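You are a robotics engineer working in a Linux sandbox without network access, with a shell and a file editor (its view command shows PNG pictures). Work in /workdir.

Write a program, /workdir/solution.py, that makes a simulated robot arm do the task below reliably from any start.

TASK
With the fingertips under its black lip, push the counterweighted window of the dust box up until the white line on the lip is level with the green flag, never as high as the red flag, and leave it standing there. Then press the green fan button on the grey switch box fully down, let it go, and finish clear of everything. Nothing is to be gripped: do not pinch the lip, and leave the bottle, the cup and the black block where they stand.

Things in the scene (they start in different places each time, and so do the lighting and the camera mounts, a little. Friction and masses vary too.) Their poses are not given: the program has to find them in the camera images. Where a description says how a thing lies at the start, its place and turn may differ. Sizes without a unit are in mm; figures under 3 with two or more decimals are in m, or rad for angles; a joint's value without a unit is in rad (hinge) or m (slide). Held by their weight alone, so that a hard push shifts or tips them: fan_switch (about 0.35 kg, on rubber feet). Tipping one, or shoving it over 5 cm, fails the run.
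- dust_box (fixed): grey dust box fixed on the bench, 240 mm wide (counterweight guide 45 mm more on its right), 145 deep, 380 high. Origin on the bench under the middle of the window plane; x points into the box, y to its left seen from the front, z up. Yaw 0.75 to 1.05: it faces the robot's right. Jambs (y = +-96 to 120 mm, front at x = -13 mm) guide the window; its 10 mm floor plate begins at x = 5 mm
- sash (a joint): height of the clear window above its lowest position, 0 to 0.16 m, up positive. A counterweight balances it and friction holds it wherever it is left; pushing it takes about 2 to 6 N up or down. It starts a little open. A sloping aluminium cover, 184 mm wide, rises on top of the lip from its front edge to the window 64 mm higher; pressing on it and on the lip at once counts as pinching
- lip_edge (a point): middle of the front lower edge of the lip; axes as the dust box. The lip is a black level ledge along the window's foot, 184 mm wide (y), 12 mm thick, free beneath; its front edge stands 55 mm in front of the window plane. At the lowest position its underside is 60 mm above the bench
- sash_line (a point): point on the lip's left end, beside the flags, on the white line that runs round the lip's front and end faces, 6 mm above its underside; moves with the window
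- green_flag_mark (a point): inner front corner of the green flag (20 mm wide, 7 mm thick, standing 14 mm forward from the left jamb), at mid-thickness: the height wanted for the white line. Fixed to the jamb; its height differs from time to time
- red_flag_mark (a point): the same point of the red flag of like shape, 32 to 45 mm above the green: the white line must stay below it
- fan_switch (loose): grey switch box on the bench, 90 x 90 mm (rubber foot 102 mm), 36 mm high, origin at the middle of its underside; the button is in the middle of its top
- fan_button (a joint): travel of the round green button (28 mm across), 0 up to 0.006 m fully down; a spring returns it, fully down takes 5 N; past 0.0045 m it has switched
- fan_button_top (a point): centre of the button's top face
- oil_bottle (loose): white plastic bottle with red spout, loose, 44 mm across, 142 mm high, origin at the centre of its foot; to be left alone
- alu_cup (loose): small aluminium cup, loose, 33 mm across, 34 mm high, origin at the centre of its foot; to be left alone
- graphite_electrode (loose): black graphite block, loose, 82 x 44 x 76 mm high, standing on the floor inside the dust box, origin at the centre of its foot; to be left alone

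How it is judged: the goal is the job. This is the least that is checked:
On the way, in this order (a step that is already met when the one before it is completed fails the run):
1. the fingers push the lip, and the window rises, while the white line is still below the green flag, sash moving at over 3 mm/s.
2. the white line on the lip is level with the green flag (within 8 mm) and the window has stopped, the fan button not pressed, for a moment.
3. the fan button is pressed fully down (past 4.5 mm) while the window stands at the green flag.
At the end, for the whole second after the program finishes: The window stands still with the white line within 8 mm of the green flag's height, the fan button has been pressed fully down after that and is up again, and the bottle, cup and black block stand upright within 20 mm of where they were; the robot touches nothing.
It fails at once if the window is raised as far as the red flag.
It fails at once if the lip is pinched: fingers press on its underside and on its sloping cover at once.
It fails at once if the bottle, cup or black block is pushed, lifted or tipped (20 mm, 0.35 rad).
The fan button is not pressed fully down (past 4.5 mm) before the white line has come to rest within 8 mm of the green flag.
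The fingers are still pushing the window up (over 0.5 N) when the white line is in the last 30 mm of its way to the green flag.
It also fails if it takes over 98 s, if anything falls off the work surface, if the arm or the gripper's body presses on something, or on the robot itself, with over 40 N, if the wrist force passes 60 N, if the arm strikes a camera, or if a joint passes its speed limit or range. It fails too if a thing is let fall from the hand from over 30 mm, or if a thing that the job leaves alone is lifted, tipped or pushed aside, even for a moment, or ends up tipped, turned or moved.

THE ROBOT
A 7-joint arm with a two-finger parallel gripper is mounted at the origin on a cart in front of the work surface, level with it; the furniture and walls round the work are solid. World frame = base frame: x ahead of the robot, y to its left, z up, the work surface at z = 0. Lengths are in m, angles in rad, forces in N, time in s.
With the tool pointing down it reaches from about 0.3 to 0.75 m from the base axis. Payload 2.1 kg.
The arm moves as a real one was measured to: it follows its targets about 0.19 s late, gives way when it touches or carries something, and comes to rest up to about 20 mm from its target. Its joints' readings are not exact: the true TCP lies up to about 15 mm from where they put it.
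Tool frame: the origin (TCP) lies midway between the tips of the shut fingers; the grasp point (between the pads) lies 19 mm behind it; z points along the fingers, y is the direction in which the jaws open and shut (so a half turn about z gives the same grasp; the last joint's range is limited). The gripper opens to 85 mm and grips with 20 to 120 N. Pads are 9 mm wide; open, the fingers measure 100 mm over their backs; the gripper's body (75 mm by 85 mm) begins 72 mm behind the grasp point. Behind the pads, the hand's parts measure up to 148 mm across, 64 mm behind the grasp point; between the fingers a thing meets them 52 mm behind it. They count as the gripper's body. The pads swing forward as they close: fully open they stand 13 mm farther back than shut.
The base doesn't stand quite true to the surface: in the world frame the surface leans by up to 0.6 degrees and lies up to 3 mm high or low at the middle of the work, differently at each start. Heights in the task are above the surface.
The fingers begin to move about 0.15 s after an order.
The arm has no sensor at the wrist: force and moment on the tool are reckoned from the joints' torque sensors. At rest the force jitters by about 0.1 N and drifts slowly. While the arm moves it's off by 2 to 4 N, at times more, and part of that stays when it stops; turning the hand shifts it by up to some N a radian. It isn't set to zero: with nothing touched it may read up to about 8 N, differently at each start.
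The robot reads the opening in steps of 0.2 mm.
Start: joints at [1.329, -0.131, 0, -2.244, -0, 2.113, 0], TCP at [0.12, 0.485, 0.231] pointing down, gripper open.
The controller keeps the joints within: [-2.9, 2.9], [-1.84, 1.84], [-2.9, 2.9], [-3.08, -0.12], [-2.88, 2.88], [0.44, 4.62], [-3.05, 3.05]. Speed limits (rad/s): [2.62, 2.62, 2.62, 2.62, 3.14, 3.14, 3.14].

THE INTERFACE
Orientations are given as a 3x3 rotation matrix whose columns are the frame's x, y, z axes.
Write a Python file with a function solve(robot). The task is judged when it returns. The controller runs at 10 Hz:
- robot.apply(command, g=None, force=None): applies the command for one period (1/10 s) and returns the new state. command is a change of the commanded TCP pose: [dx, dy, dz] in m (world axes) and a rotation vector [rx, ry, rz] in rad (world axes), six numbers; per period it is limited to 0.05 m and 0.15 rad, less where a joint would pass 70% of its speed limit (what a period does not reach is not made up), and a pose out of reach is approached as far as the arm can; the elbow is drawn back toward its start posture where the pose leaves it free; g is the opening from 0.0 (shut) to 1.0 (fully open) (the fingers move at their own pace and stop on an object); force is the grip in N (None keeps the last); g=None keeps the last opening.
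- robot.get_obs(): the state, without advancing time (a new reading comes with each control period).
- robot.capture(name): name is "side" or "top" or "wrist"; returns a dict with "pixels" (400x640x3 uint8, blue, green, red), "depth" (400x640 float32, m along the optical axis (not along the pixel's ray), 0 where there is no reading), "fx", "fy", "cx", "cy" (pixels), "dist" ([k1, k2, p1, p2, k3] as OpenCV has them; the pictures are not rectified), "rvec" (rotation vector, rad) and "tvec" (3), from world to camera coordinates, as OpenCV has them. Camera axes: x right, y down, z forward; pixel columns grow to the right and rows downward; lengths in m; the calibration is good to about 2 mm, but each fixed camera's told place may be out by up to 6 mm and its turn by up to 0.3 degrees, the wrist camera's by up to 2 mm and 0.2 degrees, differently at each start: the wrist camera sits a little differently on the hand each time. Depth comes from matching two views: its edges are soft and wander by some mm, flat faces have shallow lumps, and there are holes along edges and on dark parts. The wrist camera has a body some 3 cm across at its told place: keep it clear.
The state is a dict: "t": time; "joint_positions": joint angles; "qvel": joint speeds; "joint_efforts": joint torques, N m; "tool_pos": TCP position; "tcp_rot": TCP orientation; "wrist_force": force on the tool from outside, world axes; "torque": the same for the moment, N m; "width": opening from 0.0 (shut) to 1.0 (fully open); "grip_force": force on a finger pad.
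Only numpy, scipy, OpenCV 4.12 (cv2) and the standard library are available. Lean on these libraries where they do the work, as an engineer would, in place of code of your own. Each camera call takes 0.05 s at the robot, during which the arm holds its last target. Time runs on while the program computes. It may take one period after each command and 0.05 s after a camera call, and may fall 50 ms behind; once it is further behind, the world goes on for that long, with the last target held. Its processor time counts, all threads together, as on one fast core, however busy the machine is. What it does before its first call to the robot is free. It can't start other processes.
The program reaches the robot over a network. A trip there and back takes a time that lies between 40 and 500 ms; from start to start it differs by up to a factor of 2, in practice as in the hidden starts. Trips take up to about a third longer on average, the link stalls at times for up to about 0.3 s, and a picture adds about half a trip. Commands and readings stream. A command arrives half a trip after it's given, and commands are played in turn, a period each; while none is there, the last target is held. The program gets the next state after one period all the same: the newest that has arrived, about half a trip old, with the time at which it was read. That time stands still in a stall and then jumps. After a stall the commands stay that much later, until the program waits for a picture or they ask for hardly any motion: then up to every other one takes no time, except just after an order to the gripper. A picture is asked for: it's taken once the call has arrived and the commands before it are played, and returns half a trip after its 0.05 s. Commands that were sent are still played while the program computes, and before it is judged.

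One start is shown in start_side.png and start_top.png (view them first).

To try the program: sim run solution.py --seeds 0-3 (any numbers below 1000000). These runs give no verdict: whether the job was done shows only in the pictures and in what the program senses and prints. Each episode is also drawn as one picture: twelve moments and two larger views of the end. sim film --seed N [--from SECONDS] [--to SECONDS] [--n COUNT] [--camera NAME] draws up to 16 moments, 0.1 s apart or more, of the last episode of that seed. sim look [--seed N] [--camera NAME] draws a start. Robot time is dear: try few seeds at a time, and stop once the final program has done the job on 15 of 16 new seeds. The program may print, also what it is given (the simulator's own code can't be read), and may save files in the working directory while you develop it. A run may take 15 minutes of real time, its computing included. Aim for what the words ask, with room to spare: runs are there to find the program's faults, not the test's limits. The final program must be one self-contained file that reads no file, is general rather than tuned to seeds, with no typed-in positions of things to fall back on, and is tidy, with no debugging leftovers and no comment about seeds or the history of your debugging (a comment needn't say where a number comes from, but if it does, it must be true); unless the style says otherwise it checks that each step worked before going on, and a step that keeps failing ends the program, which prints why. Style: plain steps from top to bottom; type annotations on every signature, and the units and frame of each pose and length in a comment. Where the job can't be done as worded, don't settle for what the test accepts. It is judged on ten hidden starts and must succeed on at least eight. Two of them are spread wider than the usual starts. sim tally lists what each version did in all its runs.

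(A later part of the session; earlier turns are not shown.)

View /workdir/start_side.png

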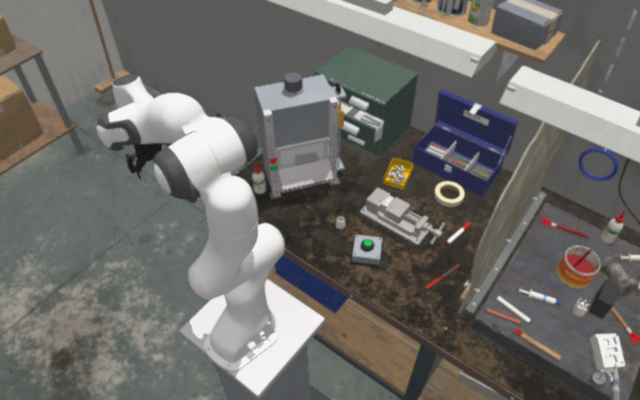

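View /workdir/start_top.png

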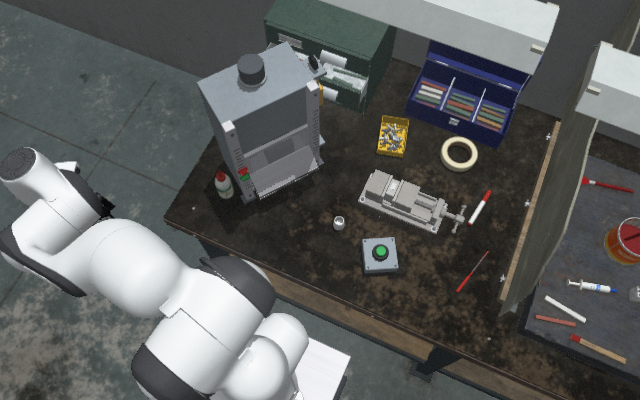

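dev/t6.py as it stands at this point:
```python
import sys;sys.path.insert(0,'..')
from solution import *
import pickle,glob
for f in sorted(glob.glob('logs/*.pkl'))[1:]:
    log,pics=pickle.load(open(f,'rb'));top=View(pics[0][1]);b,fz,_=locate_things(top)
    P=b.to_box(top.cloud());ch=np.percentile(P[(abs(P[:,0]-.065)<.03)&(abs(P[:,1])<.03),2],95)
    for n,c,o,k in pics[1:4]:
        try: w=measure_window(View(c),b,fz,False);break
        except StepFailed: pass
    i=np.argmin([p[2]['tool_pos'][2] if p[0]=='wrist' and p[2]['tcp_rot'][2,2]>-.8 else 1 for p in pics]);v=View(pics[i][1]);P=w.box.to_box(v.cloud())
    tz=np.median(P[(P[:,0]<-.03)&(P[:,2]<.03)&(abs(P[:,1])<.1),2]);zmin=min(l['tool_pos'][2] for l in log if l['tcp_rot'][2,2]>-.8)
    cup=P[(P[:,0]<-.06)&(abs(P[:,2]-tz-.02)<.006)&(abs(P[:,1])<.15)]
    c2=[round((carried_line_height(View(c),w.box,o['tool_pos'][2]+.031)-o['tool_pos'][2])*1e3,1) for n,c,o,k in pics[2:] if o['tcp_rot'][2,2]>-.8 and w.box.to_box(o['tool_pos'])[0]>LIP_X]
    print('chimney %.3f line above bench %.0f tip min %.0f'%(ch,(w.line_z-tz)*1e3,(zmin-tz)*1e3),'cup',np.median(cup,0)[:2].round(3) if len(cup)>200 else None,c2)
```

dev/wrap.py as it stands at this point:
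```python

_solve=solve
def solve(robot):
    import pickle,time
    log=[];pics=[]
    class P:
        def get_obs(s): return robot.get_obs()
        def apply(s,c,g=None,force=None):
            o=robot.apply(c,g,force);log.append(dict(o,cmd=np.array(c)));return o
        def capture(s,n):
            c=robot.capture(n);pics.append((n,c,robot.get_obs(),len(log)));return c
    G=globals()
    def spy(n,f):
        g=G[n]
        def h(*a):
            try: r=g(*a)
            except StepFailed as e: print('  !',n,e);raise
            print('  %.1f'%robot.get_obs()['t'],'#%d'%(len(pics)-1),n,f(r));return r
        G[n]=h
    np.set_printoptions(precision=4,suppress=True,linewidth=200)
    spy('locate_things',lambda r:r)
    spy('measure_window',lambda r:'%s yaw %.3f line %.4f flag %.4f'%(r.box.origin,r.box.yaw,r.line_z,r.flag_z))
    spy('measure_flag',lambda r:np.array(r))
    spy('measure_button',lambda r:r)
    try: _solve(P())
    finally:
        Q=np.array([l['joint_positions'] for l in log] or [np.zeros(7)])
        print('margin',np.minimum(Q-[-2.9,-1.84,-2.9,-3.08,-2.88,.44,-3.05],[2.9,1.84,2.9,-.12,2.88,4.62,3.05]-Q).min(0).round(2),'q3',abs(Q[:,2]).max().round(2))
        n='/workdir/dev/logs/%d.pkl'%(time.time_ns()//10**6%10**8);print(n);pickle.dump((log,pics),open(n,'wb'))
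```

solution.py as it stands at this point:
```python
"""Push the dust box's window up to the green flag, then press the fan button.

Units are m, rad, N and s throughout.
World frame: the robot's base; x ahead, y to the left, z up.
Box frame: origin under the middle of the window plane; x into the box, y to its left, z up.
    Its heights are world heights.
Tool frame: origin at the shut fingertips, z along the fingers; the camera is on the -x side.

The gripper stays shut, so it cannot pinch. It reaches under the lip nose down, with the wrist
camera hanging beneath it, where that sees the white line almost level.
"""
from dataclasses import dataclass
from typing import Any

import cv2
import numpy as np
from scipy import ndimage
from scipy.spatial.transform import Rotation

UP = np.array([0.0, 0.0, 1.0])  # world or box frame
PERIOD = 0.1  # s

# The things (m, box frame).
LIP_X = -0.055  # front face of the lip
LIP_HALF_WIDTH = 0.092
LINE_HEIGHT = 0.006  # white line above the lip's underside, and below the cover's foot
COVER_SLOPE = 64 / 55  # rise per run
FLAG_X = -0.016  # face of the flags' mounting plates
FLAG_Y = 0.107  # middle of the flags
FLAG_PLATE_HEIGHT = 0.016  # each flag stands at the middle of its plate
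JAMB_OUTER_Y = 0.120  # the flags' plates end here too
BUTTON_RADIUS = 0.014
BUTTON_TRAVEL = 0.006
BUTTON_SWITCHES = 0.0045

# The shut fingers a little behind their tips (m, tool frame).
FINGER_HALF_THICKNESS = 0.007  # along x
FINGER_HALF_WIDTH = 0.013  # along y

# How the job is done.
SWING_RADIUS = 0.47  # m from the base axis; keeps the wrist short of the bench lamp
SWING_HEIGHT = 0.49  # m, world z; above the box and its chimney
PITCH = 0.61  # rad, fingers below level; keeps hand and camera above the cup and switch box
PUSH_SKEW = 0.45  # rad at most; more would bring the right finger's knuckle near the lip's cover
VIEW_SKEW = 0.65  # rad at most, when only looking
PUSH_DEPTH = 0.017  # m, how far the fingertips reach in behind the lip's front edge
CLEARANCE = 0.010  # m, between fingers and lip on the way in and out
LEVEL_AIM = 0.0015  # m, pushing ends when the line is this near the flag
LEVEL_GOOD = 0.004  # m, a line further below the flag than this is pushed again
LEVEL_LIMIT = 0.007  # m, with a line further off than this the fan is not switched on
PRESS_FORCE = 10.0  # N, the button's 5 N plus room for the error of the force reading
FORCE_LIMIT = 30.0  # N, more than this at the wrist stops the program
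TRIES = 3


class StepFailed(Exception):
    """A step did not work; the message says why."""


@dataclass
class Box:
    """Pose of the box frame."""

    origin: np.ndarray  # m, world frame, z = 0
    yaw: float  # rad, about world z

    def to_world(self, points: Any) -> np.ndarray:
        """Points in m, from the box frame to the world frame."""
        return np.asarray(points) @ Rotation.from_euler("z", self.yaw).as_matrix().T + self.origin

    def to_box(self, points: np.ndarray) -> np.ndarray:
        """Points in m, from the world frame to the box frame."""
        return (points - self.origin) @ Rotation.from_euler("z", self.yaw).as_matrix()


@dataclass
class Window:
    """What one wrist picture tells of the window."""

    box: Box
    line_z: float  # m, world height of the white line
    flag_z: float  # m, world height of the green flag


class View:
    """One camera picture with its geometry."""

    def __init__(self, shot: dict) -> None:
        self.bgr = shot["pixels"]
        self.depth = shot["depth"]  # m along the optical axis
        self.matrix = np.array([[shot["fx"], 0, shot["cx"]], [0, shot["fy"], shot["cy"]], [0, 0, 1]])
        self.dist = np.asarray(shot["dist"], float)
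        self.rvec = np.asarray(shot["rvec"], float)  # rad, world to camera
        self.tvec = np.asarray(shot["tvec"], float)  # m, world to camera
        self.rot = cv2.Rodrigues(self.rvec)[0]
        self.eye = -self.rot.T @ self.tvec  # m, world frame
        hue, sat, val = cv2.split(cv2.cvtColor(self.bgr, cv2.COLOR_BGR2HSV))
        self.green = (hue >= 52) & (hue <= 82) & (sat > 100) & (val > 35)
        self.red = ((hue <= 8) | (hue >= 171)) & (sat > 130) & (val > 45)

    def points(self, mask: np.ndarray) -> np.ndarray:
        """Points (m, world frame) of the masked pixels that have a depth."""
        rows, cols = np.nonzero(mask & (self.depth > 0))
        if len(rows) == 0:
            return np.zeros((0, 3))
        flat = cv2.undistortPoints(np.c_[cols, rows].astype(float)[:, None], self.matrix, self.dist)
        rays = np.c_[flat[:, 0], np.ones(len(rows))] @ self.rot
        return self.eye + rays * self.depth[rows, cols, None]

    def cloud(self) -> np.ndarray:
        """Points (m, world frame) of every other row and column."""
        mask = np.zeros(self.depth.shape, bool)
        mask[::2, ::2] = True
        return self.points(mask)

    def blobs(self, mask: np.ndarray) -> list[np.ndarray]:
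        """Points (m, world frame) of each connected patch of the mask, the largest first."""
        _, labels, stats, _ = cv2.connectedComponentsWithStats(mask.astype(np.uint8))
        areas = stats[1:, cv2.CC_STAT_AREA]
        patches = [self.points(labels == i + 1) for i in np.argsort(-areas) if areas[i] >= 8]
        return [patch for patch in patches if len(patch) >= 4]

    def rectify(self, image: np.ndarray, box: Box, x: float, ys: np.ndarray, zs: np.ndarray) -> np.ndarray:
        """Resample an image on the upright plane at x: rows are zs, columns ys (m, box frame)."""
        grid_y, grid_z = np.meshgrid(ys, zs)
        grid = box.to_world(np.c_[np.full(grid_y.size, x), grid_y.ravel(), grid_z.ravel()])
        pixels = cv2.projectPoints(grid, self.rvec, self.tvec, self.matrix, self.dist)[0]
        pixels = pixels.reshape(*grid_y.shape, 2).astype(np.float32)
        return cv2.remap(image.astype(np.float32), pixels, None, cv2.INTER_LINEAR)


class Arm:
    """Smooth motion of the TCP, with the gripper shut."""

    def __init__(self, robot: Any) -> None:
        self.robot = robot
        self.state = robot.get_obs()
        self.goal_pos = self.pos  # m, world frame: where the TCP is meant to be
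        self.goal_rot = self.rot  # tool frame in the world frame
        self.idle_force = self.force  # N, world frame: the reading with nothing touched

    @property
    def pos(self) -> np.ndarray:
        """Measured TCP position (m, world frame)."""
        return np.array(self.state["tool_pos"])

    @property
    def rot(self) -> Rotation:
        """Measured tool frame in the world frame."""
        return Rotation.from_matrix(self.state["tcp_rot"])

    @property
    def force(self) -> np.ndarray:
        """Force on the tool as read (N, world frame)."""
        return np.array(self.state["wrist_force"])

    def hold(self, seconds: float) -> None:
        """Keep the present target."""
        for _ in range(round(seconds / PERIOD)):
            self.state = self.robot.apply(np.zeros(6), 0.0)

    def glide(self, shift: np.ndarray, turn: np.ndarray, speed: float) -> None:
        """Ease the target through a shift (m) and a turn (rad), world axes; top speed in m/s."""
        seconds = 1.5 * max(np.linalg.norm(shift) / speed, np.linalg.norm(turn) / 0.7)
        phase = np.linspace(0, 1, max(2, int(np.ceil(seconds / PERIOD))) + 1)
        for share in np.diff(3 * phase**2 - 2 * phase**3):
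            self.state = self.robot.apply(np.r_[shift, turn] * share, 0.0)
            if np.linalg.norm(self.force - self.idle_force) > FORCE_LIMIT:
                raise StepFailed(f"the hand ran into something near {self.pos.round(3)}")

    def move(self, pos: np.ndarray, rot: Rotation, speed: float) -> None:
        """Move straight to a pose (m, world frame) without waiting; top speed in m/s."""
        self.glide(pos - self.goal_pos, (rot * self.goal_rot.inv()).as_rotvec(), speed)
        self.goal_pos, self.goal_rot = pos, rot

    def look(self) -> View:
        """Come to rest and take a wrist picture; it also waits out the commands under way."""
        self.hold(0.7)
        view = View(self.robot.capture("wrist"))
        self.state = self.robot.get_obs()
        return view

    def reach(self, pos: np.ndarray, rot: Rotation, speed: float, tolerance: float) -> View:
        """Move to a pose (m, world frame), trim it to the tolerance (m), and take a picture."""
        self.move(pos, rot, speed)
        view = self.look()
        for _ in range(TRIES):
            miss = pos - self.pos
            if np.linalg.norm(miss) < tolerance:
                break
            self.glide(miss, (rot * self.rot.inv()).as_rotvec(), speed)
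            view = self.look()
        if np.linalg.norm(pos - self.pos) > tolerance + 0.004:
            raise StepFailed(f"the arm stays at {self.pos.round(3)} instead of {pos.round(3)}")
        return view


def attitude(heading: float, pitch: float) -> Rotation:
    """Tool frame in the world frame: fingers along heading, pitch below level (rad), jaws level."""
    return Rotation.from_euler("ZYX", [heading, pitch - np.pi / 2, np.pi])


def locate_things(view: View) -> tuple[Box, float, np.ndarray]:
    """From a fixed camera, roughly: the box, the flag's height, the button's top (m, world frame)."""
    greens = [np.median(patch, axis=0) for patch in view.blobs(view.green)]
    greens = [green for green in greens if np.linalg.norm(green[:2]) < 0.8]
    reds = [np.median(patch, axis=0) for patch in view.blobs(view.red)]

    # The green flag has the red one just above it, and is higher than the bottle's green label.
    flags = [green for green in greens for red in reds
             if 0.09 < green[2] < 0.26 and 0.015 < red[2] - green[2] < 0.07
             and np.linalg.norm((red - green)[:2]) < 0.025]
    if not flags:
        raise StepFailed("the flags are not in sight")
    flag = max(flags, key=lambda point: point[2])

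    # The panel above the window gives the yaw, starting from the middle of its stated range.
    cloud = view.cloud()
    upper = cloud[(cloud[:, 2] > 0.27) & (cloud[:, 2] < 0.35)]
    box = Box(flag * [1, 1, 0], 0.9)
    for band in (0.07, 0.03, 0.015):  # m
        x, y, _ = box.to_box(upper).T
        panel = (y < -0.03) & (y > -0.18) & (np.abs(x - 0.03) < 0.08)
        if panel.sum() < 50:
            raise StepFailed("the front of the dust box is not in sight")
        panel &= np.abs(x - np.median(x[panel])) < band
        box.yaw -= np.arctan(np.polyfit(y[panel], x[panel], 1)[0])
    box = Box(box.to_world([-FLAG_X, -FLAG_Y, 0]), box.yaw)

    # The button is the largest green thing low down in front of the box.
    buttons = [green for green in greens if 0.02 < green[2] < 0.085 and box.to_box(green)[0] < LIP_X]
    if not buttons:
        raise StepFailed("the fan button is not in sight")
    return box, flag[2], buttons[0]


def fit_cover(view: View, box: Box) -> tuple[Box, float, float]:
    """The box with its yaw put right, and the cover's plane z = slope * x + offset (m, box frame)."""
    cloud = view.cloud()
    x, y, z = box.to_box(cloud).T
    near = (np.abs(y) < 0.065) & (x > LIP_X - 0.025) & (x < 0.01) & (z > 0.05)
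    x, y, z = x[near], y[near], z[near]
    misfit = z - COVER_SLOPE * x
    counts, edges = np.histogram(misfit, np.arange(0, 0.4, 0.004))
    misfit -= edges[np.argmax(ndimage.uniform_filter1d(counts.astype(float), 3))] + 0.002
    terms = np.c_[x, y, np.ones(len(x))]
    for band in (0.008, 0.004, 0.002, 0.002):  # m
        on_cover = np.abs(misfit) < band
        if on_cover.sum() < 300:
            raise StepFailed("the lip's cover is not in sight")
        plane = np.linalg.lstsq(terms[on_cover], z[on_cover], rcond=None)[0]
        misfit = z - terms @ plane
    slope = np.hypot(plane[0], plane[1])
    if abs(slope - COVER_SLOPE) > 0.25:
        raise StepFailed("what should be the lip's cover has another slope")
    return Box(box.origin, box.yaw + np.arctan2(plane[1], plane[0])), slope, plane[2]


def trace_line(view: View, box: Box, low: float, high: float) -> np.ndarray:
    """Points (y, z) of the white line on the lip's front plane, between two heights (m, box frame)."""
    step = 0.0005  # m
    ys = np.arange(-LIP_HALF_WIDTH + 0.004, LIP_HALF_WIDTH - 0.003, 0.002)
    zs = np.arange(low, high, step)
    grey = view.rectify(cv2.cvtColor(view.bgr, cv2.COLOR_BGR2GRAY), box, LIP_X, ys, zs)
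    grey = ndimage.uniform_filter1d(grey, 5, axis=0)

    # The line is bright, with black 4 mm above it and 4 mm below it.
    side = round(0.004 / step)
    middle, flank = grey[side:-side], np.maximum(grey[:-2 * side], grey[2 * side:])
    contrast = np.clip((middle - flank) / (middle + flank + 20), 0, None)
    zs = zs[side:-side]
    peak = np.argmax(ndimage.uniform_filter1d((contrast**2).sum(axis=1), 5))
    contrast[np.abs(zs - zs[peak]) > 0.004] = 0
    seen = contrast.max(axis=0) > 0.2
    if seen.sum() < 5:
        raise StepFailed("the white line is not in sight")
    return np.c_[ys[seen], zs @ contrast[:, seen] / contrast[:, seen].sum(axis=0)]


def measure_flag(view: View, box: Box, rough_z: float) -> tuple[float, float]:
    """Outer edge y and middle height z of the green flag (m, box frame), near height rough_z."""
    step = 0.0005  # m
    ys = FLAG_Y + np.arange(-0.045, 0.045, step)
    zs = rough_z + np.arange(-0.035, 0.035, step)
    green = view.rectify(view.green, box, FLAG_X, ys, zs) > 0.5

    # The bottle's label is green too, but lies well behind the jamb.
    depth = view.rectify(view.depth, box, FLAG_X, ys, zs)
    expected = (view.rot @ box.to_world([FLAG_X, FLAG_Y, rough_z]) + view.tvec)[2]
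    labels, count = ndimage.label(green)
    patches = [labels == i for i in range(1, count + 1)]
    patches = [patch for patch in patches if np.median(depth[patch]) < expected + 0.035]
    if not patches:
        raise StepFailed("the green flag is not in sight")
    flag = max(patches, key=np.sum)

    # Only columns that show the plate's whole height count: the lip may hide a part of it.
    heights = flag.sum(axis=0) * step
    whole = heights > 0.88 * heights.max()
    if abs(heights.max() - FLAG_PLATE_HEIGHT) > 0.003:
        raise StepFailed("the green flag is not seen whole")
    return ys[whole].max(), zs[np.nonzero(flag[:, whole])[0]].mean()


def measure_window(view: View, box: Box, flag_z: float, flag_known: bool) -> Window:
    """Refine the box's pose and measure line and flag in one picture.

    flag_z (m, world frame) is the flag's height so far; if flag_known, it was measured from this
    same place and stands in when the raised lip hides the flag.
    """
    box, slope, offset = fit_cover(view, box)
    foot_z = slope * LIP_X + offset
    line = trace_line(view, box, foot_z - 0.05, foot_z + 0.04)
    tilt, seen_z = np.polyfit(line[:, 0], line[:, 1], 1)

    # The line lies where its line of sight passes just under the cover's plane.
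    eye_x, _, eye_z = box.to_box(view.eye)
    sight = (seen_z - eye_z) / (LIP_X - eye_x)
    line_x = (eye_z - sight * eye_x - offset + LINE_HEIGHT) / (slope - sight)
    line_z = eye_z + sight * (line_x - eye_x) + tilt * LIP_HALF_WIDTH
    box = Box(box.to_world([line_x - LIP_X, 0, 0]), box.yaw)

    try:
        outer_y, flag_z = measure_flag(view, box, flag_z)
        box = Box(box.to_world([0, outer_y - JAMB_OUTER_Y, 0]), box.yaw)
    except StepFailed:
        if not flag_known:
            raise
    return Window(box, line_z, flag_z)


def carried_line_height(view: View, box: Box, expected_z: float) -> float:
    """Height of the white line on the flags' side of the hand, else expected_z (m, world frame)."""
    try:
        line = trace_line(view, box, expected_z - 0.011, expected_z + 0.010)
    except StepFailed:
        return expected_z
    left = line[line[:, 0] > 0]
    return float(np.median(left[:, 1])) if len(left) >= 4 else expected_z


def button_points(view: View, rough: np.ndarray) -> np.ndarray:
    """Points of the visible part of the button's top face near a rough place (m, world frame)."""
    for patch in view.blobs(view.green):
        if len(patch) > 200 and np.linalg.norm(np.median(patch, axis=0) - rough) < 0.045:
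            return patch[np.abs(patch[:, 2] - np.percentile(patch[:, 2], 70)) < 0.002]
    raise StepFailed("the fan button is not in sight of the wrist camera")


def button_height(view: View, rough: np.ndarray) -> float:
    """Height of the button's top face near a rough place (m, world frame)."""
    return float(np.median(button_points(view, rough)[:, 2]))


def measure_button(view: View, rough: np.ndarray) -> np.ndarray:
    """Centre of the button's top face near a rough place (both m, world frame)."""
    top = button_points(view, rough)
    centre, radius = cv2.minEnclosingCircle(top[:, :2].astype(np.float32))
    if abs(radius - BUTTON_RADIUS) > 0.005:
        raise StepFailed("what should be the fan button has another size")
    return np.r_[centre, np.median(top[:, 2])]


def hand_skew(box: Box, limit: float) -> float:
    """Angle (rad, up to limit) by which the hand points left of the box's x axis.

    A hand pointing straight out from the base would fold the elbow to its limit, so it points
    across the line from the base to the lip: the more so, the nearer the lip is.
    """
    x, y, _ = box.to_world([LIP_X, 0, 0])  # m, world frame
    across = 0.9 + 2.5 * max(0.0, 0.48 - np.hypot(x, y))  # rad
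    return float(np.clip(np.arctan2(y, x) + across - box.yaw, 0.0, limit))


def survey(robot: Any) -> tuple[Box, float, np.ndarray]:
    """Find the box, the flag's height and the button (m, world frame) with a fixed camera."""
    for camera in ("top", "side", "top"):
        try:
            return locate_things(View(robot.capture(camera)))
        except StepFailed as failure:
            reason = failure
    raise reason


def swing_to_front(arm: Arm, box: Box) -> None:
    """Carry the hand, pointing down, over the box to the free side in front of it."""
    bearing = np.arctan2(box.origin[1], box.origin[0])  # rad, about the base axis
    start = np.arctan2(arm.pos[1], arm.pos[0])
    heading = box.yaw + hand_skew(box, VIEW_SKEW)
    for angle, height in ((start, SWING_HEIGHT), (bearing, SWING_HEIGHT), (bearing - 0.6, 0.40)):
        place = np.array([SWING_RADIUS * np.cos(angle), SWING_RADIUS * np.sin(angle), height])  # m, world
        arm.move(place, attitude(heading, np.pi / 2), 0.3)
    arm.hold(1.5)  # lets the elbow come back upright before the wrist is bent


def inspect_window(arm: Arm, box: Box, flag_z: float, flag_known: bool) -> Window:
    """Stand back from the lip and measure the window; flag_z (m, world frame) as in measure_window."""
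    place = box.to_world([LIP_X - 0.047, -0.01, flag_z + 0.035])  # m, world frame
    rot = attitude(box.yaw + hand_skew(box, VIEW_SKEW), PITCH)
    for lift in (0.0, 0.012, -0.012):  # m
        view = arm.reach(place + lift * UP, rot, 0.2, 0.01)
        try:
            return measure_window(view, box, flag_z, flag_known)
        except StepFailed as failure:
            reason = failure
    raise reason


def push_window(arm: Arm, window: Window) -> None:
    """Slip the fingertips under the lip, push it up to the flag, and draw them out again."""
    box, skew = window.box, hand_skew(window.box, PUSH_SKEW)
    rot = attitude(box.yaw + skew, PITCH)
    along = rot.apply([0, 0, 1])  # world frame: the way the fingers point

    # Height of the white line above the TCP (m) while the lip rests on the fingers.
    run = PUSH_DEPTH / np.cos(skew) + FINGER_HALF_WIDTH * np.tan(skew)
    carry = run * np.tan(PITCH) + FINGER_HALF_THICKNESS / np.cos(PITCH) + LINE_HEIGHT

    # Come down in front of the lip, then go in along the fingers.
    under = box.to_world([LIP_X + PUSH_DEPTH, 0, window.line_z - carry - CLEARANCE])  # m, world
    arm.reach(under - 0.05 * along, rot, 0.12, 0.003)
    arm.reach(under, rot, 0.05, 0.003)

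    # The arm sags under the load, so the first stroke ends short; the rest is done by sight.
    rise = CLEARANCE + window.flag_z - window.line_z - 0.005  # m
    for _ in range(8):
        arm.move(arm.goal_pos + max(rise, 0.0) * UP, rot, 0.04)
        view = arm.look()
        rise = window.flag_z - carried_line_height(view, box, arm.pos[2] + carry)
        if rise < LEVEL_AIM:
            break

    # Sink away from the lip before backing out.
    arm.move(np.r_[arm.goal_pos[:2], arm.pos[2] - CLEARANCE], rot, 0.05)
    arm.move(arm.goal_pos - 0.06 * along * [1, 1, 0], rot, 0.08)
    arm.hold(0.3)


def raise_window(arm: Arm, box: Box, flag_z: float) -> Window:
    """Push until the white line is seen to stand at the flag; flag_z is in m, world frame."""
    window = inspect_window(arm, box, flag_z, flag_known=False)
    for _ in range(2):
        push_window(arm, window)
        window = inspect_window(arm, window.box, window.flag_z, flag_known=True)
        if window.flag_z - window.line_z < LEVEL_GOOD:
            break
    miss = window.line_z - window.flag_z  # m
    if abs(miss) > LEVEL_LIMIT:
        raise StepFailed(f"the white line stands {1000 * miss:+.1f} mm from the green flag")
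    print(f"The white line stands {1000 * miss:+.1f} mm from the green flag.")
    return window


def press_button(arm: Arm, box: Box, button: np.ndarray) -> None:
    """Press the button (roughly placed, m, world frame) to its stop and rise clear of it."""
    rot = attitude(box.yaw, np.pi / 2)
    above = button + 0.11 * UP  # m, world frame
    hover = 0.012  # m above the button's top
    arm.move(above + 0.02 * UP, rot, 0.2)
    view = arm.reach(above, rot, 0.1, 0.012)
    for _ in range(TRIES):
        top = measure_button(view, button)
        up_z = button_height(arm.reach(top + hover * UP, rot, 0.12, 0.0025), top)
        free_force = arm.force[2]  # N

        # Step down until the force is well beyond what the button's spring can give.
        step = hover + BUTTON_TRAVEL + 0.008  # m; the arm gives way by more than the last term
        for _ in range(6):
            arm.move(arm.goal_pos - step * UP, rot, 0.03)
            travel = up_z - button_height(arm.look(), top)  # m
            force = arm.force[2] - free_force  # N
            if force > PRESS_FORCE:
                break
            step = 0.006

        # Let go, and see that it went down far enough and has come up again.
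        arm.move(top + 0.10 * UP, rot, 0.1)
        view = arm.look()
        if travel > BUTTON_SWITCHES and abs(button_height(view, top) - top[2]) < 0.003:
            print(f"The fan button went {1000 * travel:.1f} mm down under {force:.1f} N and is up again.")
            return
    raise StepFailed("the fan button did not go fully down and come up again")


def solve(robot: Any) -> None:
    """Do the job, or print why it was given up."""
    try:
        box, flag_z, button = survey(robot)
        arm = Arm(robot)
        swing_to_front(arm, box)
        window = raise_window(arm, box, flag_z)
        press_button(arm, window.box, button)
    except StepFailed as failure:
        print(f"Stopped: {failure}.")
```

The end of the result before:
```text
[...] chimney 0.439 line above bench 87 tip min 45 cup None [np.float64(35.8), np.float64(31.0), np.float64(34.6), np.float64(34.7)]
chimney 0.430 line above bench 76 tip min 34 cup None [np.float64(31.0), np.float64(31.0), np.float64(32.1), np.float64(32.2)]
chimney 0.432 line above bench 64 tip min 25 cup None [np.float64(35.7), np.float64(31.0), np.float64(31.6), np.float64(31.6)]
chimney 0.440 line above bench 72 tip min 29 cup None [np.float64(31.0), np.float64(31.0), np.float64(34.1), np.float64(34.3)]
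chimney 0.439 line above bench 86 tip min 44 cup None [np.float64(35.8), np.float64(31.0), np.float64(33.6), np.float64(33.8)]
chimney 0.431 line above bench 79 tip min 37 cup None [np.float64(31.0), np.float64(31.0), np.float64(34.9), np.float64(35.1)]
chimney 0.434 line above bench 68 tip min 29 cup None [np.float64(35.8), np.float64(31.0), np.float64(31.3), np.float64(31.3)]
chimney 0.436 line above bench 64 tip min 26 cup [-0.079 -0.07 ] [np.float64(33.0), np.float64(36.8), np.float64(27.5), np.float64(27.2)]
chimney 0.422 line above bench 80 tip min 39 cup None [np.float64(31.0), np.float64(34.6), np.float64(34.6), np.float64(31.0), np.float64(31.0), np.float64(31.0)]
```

```bash
cd /workdir; python3 - <<'E'
s=open('solution.py').read()
def rep(a,b):
    global s
    assert s.count(a)==1,a
    s=s.replace(a,b)
rep("def carried_line_height",'''def free_place(view: View, box: Box) -> float:
    """Where along the lip to push (y in m, box frame): its middle, unless the cup stands near that."""
    x, y, z = box.to_box(view.cloud()).T
    strip = (x > LIP_X - 0.045) & (x < LIP_X + 0.025) & (np.abs(y) < 0.085) & (z < 0.06)
    if strip.sum() < 300:
        raise StepFailed("the bench in front of the lip is not in sight")
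    height = z[strip] - np.percentile(z[strip], 10)  # m above the bench
    cup_ys = y[strip][(height > 0.015) & (height < 0.036)]
    if len(cup_ys) < 150:
        return 0.0
    cup_y = np.median(cup_ys)
    return float(np.copysign(max(0.0, CUP_DISTANCE - abs(cup_y)), -cup_y))


def carried_line_height''')
rep("LEVEL_AIM =","CUP_DISTANCE = 0.055  # m along the lip, between the fingertips and the middle of a cup near it\nLEVEL_AIM =")
rep('''    # Come down in front of the lip, then go in along the fingers.
    under = box.to_world([LIP_X + PUSH_DEPTH, 0, window.line_z - carry - CLEARANCE])  # m, world
    arm.reach(under - 0.05 * along, rot, 0.12, 0.003)
    arm.reach(under, rot, 0.05, 0.003)
''','''    # Come down in front of the lip, still above the cup; step aside from it; go in along the fingers.
    under = box.to_world([LIP_X + PUSH_DEPTH, 0, window.line_z - carry - CLEARANCE])  # m, world frame
    push_y = free_place(arm.reach(under - 0.055 * along, rot, 0.12, 0.003), box)
    if push_y != 0:
        under = under + box.to_world([0, push_y, 0]) - box.origin
        arm.reach(under - 0.055 * along, rot, 0.08, 0.003)
    arm.reach(under, rot, 0.05, 0.003)
''')
open('solution.py','w').write(s)
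E
cd dev; cat > t7.py <<'E'
import sys;sys.path.insert(0,'..')
from solution import *
import pickle,glob
for f in sorted(glob.glob('logs/*.pkl'))[1:]:
    log,pics=pickle.load(open(f,'rb'));top=View(pics[0][1]);b,fz,_=locate_things(top)
    for n,c,o,k in pics[1:4]:
        try: w=measure_window(View(c),b,fz,False);break
        except StepFailed: pass
    for n,c,o,k in pics[2:]:
        t=w.box.to_box(o['tool_pos'])
        if t[0]<LIP_X and t[2]<w.line_z+.01 and t[0]>-.1:
            x,y,z=w.box.to_box(View(c).cloud()).T;s=(x>-.1)&(x<-.03)&(abs(y)<.085)&(z<.06);h=z[s]-np.percentile(z[s],10);k=(h>.015)&(h<.036)
            print(f,s.sum(),k.sum(),np.median(x[s][k]).round(3) if k.any() else '',np.median(y[s][k]).round(3) if k.any() else '',round(free_place(View(c),w.box),3));break
E
python3 t7.py
sed -i "s/    spy('measure_button'/    spy('free_place',lambda r:r);spy('carried_line_height',lambda r:'%.4f carry %.4f'%(r,r-robot.get_obs()['tool_pos'][2]))\n&/" wrap.py
cat ../solution.py wrap.py - > run.py <<'E'
_pw=push_window;_n=[0]
def push_window(arm,w):
    _n[0]+=1
    _pw(arm,Window(w.box,w.line_z,w.flag_z-.006) if _n[0]==1 else w)
E
sim run run.py --seeds 11
cat ../solution.py wrap.py - > run.py <<'E'
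CUP_DISTANCE=.115
E
sim run run.py --seeds 9
```

```text
logs/13639326.pkl 5732 0   0.0
logs/13640386.pkl 4906 308 -0.094 0.008 -0.047
logs/13640851.pkl 4716 47 -0.086 -0.022 0.0
logs/13644125.pkl 6586 0   0.0
logs/13777905.pkl 6430 0   0.0
logs/13779970.pkl 6302 0   0.0
logs/13784493.pkl 5841 1 -0.032 0.019 0.0
logs/13786924.pkl 6271 0   0.0
logs/13951368.pkl 6164 0   0.0
logs/13952610.pkl 5858 0   0.0
logs/13960130.pkl 5680 0   0.0
logs/13961489.pkl 6601 704 -0.084 -0.076 0.0
logs/14126539.pkl 5146 0   0.0
seed 11: ran (68.67 s, 0.05 s of it while the program computed)
  peaks (forces smoothed over 0.04 s; joint_speed as a share of its limit): {'wrist_N': 10.53, 'joint_speed': 0.31}
  printed:
      0.5 #0 locate_things (Box(origin=array([0.4078, 0.2432, 0.    ]), yaw=np.float64(0.7432096241405987)), np.float64(0.1158616794636047), array([ 0.4282, -0.2044,  0.0457]))
      10.8 #1 measure_flag [0.109  0.1325]
      10.8 #1 measure_window [0.4185 0.2381 0.    ] yaw 0.741 line 0.0766 flag 0.1325
      14.9 #3 free_place 0.0
      23.0 #6 carried_line_height 0.1132 carry 0.0348
      24.9 #7 carried_line_height 0.1270 carry 0.0348
      ! measure_flag the green flag is not seen whole
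      30.5 #9 measure_window [0.4188 0.2383 0.    ] yaw 0.740 line 0.1248 flag 0.1325
      34.1 #11 free_place 0.0
      38.9 #13 carried_line_height 0.1264 carry 0.0375
      40.6 #14 carried_line_height 0.1271 carry 0.0338
      42.2 #15 carried_line_height 0.1287 carry 0.0336
      43.7 #16 carried_line_height 0.1323 carry 0.0336
      ! measure_flag the green flag is not seen whole
      49.3 #18 measure_window [0.4188 0.2384 0.    ] yaw 0.739 line 0.1302 flag 0.1325
    The white line stands -2.3 mm from the green flag.
      54.0 #19 measure_button [ 0.4428 -0.2103  0.0612]
    The fan button went 6.5 mm down under 10.6 N and is up again.
    margin [1.57 1.33 2.37 0.15 0.95 1.02 0.17] q3 0.53
    /workdir/dev/logs/14453349.pkl
seed 11 drawn, picture: /workdir/dev/pics/film_62_11.png
1 run
seed 9: ran (51.88 s)
  peaks (forces smoothed over 0.04 s; joint_speed as a share of its limit): {'wrist_N': 12.71, 'joint_speed': 0.25}
  printed:
      0.4 #0 locate_things (Box(origin=array([0.4783, 0.148 , 0.    ]), yaw=np.float64(0.956669824293471)), np.float64(0.17818619085597964), array([ 0.3789, -0.2391,  0.0585]))
      10.5 #1 measure_flag [0.1145 0.1676]
      10.5 #1 measure_window [0.4821 0.1439 0.    ] yaw 0.969 line 0.0636 flag 0.1676
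      15.1 #3 free_place 0.03827156372583411
      28.5 #8 carried_line_height 0.1500 carry 0.0292
      30.4 #9 carried_line_height 0.1679 carry 0.0291
      35.6 #11 measure_flag [0.122  0.1663]
      35.6 #11 measure_window [0.482  0.1474 0.    ] yaw 0.969 line 0.1655 flag 0.1663
    The white line stands -0.8 mm from the green flag.
      39.5 #12 measure_button [ 0.3793 -0.2503  0.0656]
    The fan button went 6.6 mm down under 13.8 N and is up again.
    margin [1.57 1.43 2.39 0.32 1.19 1.01 0.19] q3 0.51
    /workdir/dev/logs/14555190.pkl
seed 9 drawn, picture: /workdir/dev/pics/film_63_9.png
1 run
```

```bash
cd /workdir; python3 - <<'E'
s=open('solution.py').read()
def rep(a,b):
    global s
    assert s.count(a)==1,a
    s=s.replace(a,b)
rep("            travel = up_z - button_height(arm.look(), top)  # m\n","            pressed = arm.look()\n")
rep("        view = arm.look()\n        if travel","        view = arm.look()\n        travel = up_z - button_height(pressed, top)  # m\n        if travel")
rep("0.008  # m; the arm gives way by more than the last term","0.008  # m, with an allowance for the arm giving way")
rep("            step = 0.006\n","            step = 0.006  # m\n")
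rep("    ys = np.arange(-LIP_HALF_WIDTH + 0.004, LIP_HALF_WIDTH - 0.003, 0.002)\n","    ys = np.arange(-LIP_HALF_WIDTH + 0.004, LIP_HALF_WIDTH - 0.003, 0.002)  # m, box frame\n")
rep("    foot_z = slope * LIP_X + offset\n","    foot_z = slope * LIP_X + offset  # m, height of the cover's front edge\n")
rep("FLAG_Y = 0.107","FLAG_Y = 0.107")
rep("    step = 0.0005  # m\n    ys = FLAG_Y + np.arange(-0.045, 0.045, step)\n    zs = rough_z + np.arange(-0.035, 0.035, step)\n","    step = 0.0005  # m\n    ys = FLAG_Y + np.arange(-0.045, 0.045, step)  # m, box frame\n    zs = rough_z + np.arange(-0.035, 0.035, step)  # m, box frame\n")
rep("    greens = [np.median(patch, axis=0) for patch in view.blobs(view.green)]\n    greens = [green for green in greens if np.linalg.norm(green[:2]) < 0.8]\n","    greens = [np.median(patch, axis=0) for patch in view.blobs(view.green)]  # m, world frame\n    greens = [green for green in greens if np.linalg.norm(green[:2]) < 0.8]  # within reach\n")
rep('''        box, flag_z, button = survey(robot)
''','''        box, flag_z, button = survey(robot)  # m, world frame
''')
open('solution.py','w').write(s)
E
sim run solution.py --seeds 200-207
```

```text
seed 200: ran (49.09 s)
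  peaks (forces smoothed over 0.04 s; joint_speed as a share of its limit): {'wrist_N': 11.01, 'joint_speed': 0.24}
  printed:
    The white line stands -1.8 mm from the green flag.
    The fan button went 6.4 mm down under 10.9 N and is up again.
seed 201: ran (50.46 s)
  peaks (forces smoothed over 0.04 s; joint_speed as a share of its limit): {'wrist_N': 14.55, 'joint_speed': 0.29}
  printed:
    The white line stands -1.1 mm from the green flag.
    The fan button went 6.6 mm down under 13.3 N and is up again.
seed 202: ran (48.14 s)
  peaks (forces smoothed over 0.04 s; joint_speed as a share of its limit): {'wrist_N': 10.64, 'joint_speed': 0.3}
  printed:
    The white line stands -1.3 mm from the green flag.
    The fan button went 6.5 mm down under 10.4 N and is up again.
seed 203: ran (47.2 s)
  peaks (forces smoothed over 0.04 s; joint_speed as a share of its limit): {'wrist_N': 11.5, 'joint_speed': 0.26}
  printed:
    The white line stands -2.4 mm from the green flag.
    The fan button went 6.5 mm down under 12.4 N and is up again.
seed 204: ran (48.77 s)
  peaks (forces smoothed over 0.04 s; joint_speed as a share of its limit): {'wrist_N': 17.4, 'joint_speed': 0.3}
  printed:
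    The white line stands -2.1 mm from the green flag.
    The fan button went 6.6 mm down under 15.7 N and is up again.
seed 205: ran (50.05 s)
  peaks (forces smoothed over 0.04 s; joint_speed as a share of its limit): {'wrist_N': 11.95, 'joint_speed': 0.29}
  printed:
    The white line stands -1.3 mm from the green flag.
    The fan button went 6.6 mm down under 11.9 N and is up again.
seed 206: ran (49.71 s)
  peaks (forces smoothed over 0.04 s; joint_speed as a share of its limit): {'wrist_N': 17.24, 'joint_speed': 0.24}
  printed:
    The white line stands -1.9 mm from the green flag.
    The fan button went 6.5 mm down under 15.2 N and is up again.
seed 207: ran (47.8 s)
  peaks (forces smoothed over 0.04 s; joint_speed as a share of its limit): {'wrist_N': 16.32, 'joint_speed': 0.29}
  printed:
    The white line stands -1.0 mm from the green flag.
    The fan button went 6.4 mm down under 15.2 N and is up again.
seed 200 drawn, picture: /workdir/pics/film_71_200.png
seed 201 drawn, picture: /workdir/pics/film_71_201.png
seed 202 drawn, picture: /workdir/pics/film_71_202.png
seed 203 drawn, picture: /workdir/pics/film_71_203.png
seed 204 drawn, picture: /workdir/pics/film_71_204.png
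seed 205 drawn, picture: /workdir/pics/film_71_205.png
seed 206 drawn, picture: /workdir/pics/film_71_206.png
seed 207 drawn, picture: /workdir/pics/film_71_207.png
8 run
```

```bash
cd /workdir; sim run solution.py --seeds 208-215 | grep -v drawn; sim tally; python3 - <<'E'
import cv2,glob,numpy as np
fs=sorted(glob.glob('pics/film_*_2??.png'),key=lambda f:f[-7:])
ims=[cv2.putText(cv2.resize(cv2.imread(f)[700:1020,740:1120],None,fx=1.25,fy=1.25,interpolation=cv2.INTER_CUBIC),f[-7:-4],(5,25),0,.8,(0,255,255),2) for f in fs]
cv2.imwrite('dev/a.png',np.vstack([np.hstack(ims[i:i+4]) for i in range(0,16,4)]))
E
```

View /workdir/dev/a.png

```text
seed 208: ran (50.62 s)
  peaks (forces smoothed over 0.04 s; joint_speed as a share of its limit): {'wrist_N': 12.4, 'joint_speed': 0.26}
  printed:
    The white line stands -1.8 mm from the green flag.
    The fan button went 6.7 mm down under 11.6 N and is up again.
seed 209: ran (48.43 s)
  peaks (forces smoothed over 0.04 s; joint_speed as a share of its limit): {'wrist_N': 9.74, 'joint_speed': 0.31}
  printed:
    The white line stands -1.0 mm from the green flag.
    The fan button went 6.5 mm down under 10.3 N and is up again.
seed 210: ran (46.49 s)
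  peaks (forces smoothed over 0.04 s; joint_speed as a share of its limit): {'wrist_N': 11.76, 'joint_speed': 0.24}
  printed:
    The white line stands -1.8 mm from the green flag.
    The fan button went 6.7 mm down under 11.1 N and is up again.
seed 211: ran (51.73 s)
  peaks (forces smoothed over 0.04 s; joint_speed as a share of its limit): {'wrist_N': 11.38, 'joint_speed': 0.26}
  printed:
    The white line stands -2.1 mm from the green flag.
    The fan button went 6.3 mm down under 12.2 N and is up again.
seed 212: ran (50.73 s)
  peaks (forces smoothed over 0.04 s; joint_speed as a share of its limit): {'wrist_N': 14.89, 'joint_speed': 0.28}
  printed:
    The white line stands -2.4 mm from the green flag.
    The fan button went 6.4 mm down under 14.8 N and is up again.
seed 213: ran (47.33 s)
  peaks (forces smoothed over 0.04 s; joint_speed as a share of its limit): {'wrist_N': 14.57, 'joint_speed': 0.28}
  printed:
    The white line stands -2.2 mm from the green flag.
    The fan button went 6.5 mm down under 13.6 N and is up again.
seed 214: ran (48.87 s)
  peaks (forces smoothed over 0.04 s; joint_speed as a share of its limit): {'wrist_N': 14.83, 'joint_speed': 0.29}
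  printed:
    The white line stands -2.1 mm from the green flag.
    The fan button went 6.6 mm down under 12.1 N and is up again.
seed 215: ran (49.66 s)
  peaks (forces smoothed over 0.04 s; joint_speed as a share of its limit): {'wrist_N': 12.22, 'joint_speed': 0.28}
  printed:
    The white line stands -1.0 mm from the green flag.
    The fan button went 6.4 mm down under 10.8 N and is up again.
8 run
version 1, dev/probe0.py: 6 runs, on seeds 0-5; peak wrist force 0 N, highest fall 0 mm, largest shift of a thing to be left alone 0 mm
version 2, probe1.py: 1 runs, on seeds 4; peak wrist force 3 N, highest fall 0 mm, largest shift of a thing to be left alone 0 mm
version 3, run.py: 1 runs, on seeds 4; peak wrist force 12 N, highest fall 0 mm, largest shift of a thing to be left alone 0 mm
version 4, run.py: 4 runs, on seeds 0-3; peak wrist force 13 N, highest fall 0 mm, largest shift of a thing to be left alone 0 mm
version 5, run.py: 4 runs, on seeds 0,5-7; peak wrist force 13 N, highest fall 0 mm, largest shift of a thing to be left alone 0 mm
version 6, run.py: 4 runs, on seeds 0,8-10; peak wrist force 13 N, highest fall 0 mm, largest shift of a thing to be left alone 0 mm
version 7, run.py: 1 runs, on seeds 11; peak wrist force 10 N, highest fall 0 mm, largest shift of a thing to be left alone 0 mm
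version 8, probe2.py: 40 runs, on seeds 100-139; peak wrist force 0 N, highest fall 0 mm, largest shift of a thing to be left alone 0 mm
version 9, run.py: 1 runs, on seeds 11; peak wrist force 10 N, highest fall 0 mm, largest shift of a thing to be left alone 0 mm
version 10, run.py: 1 runs, on seeds 9; peak wrist force 13 N, highest fall 0 mm, largest shift of a thing to be left alone 0 mm
version 11, solution.py as it stands: 16 runs, on seeds 200-215; peak wrist force 17 N, highest fall 0 mm, largest shift of a thing to be left alone 0 mm
```

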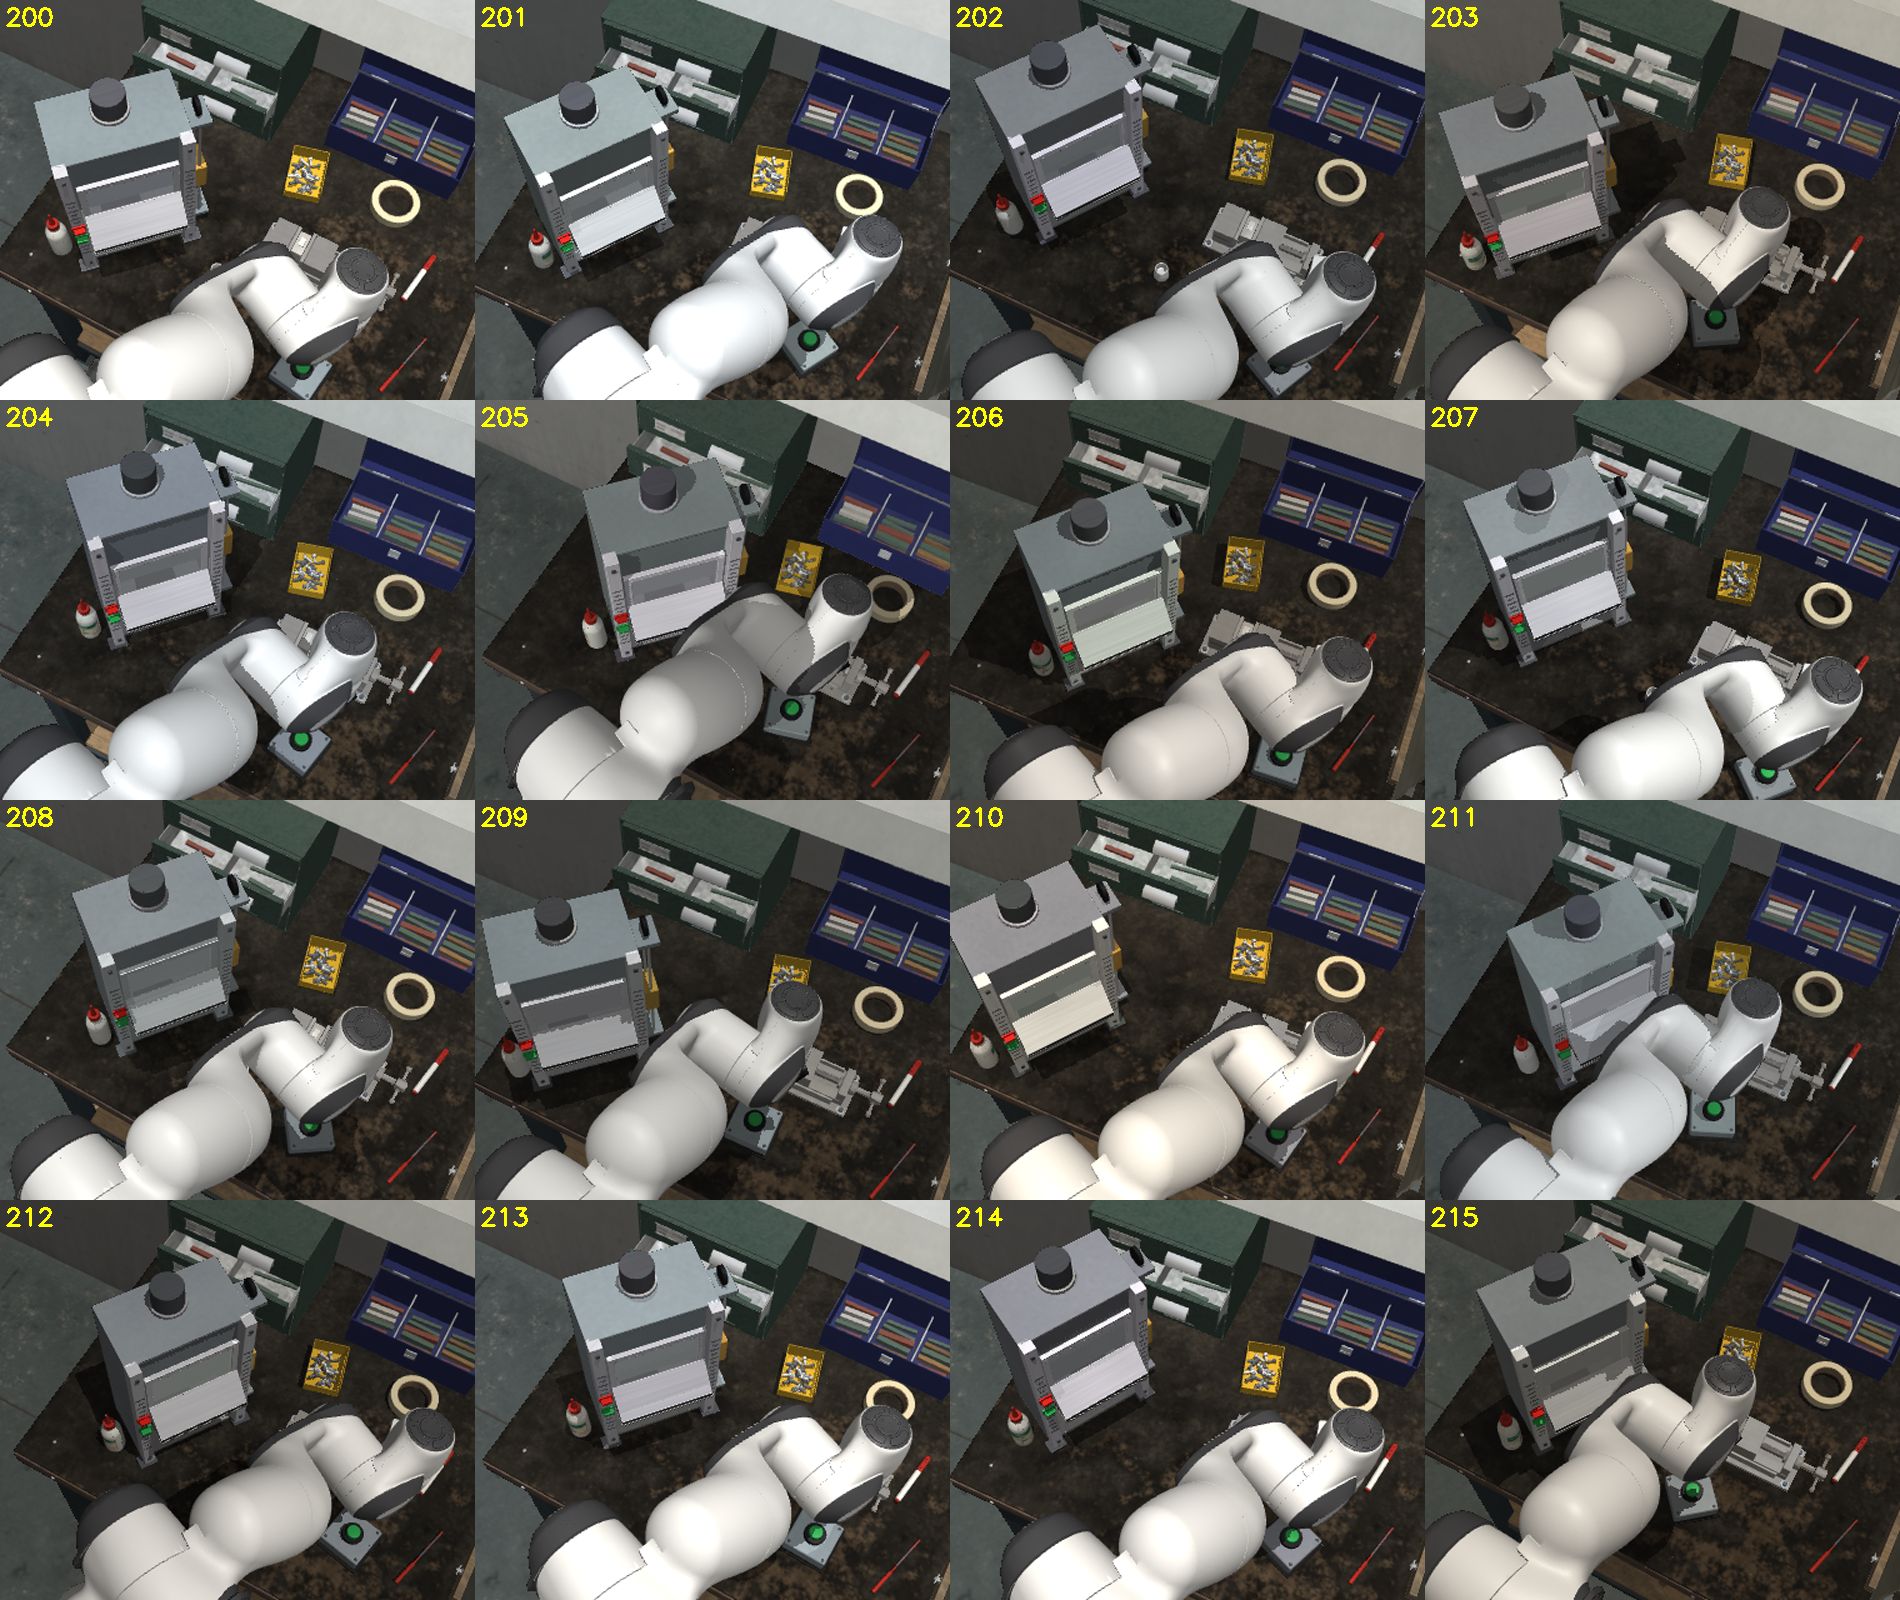

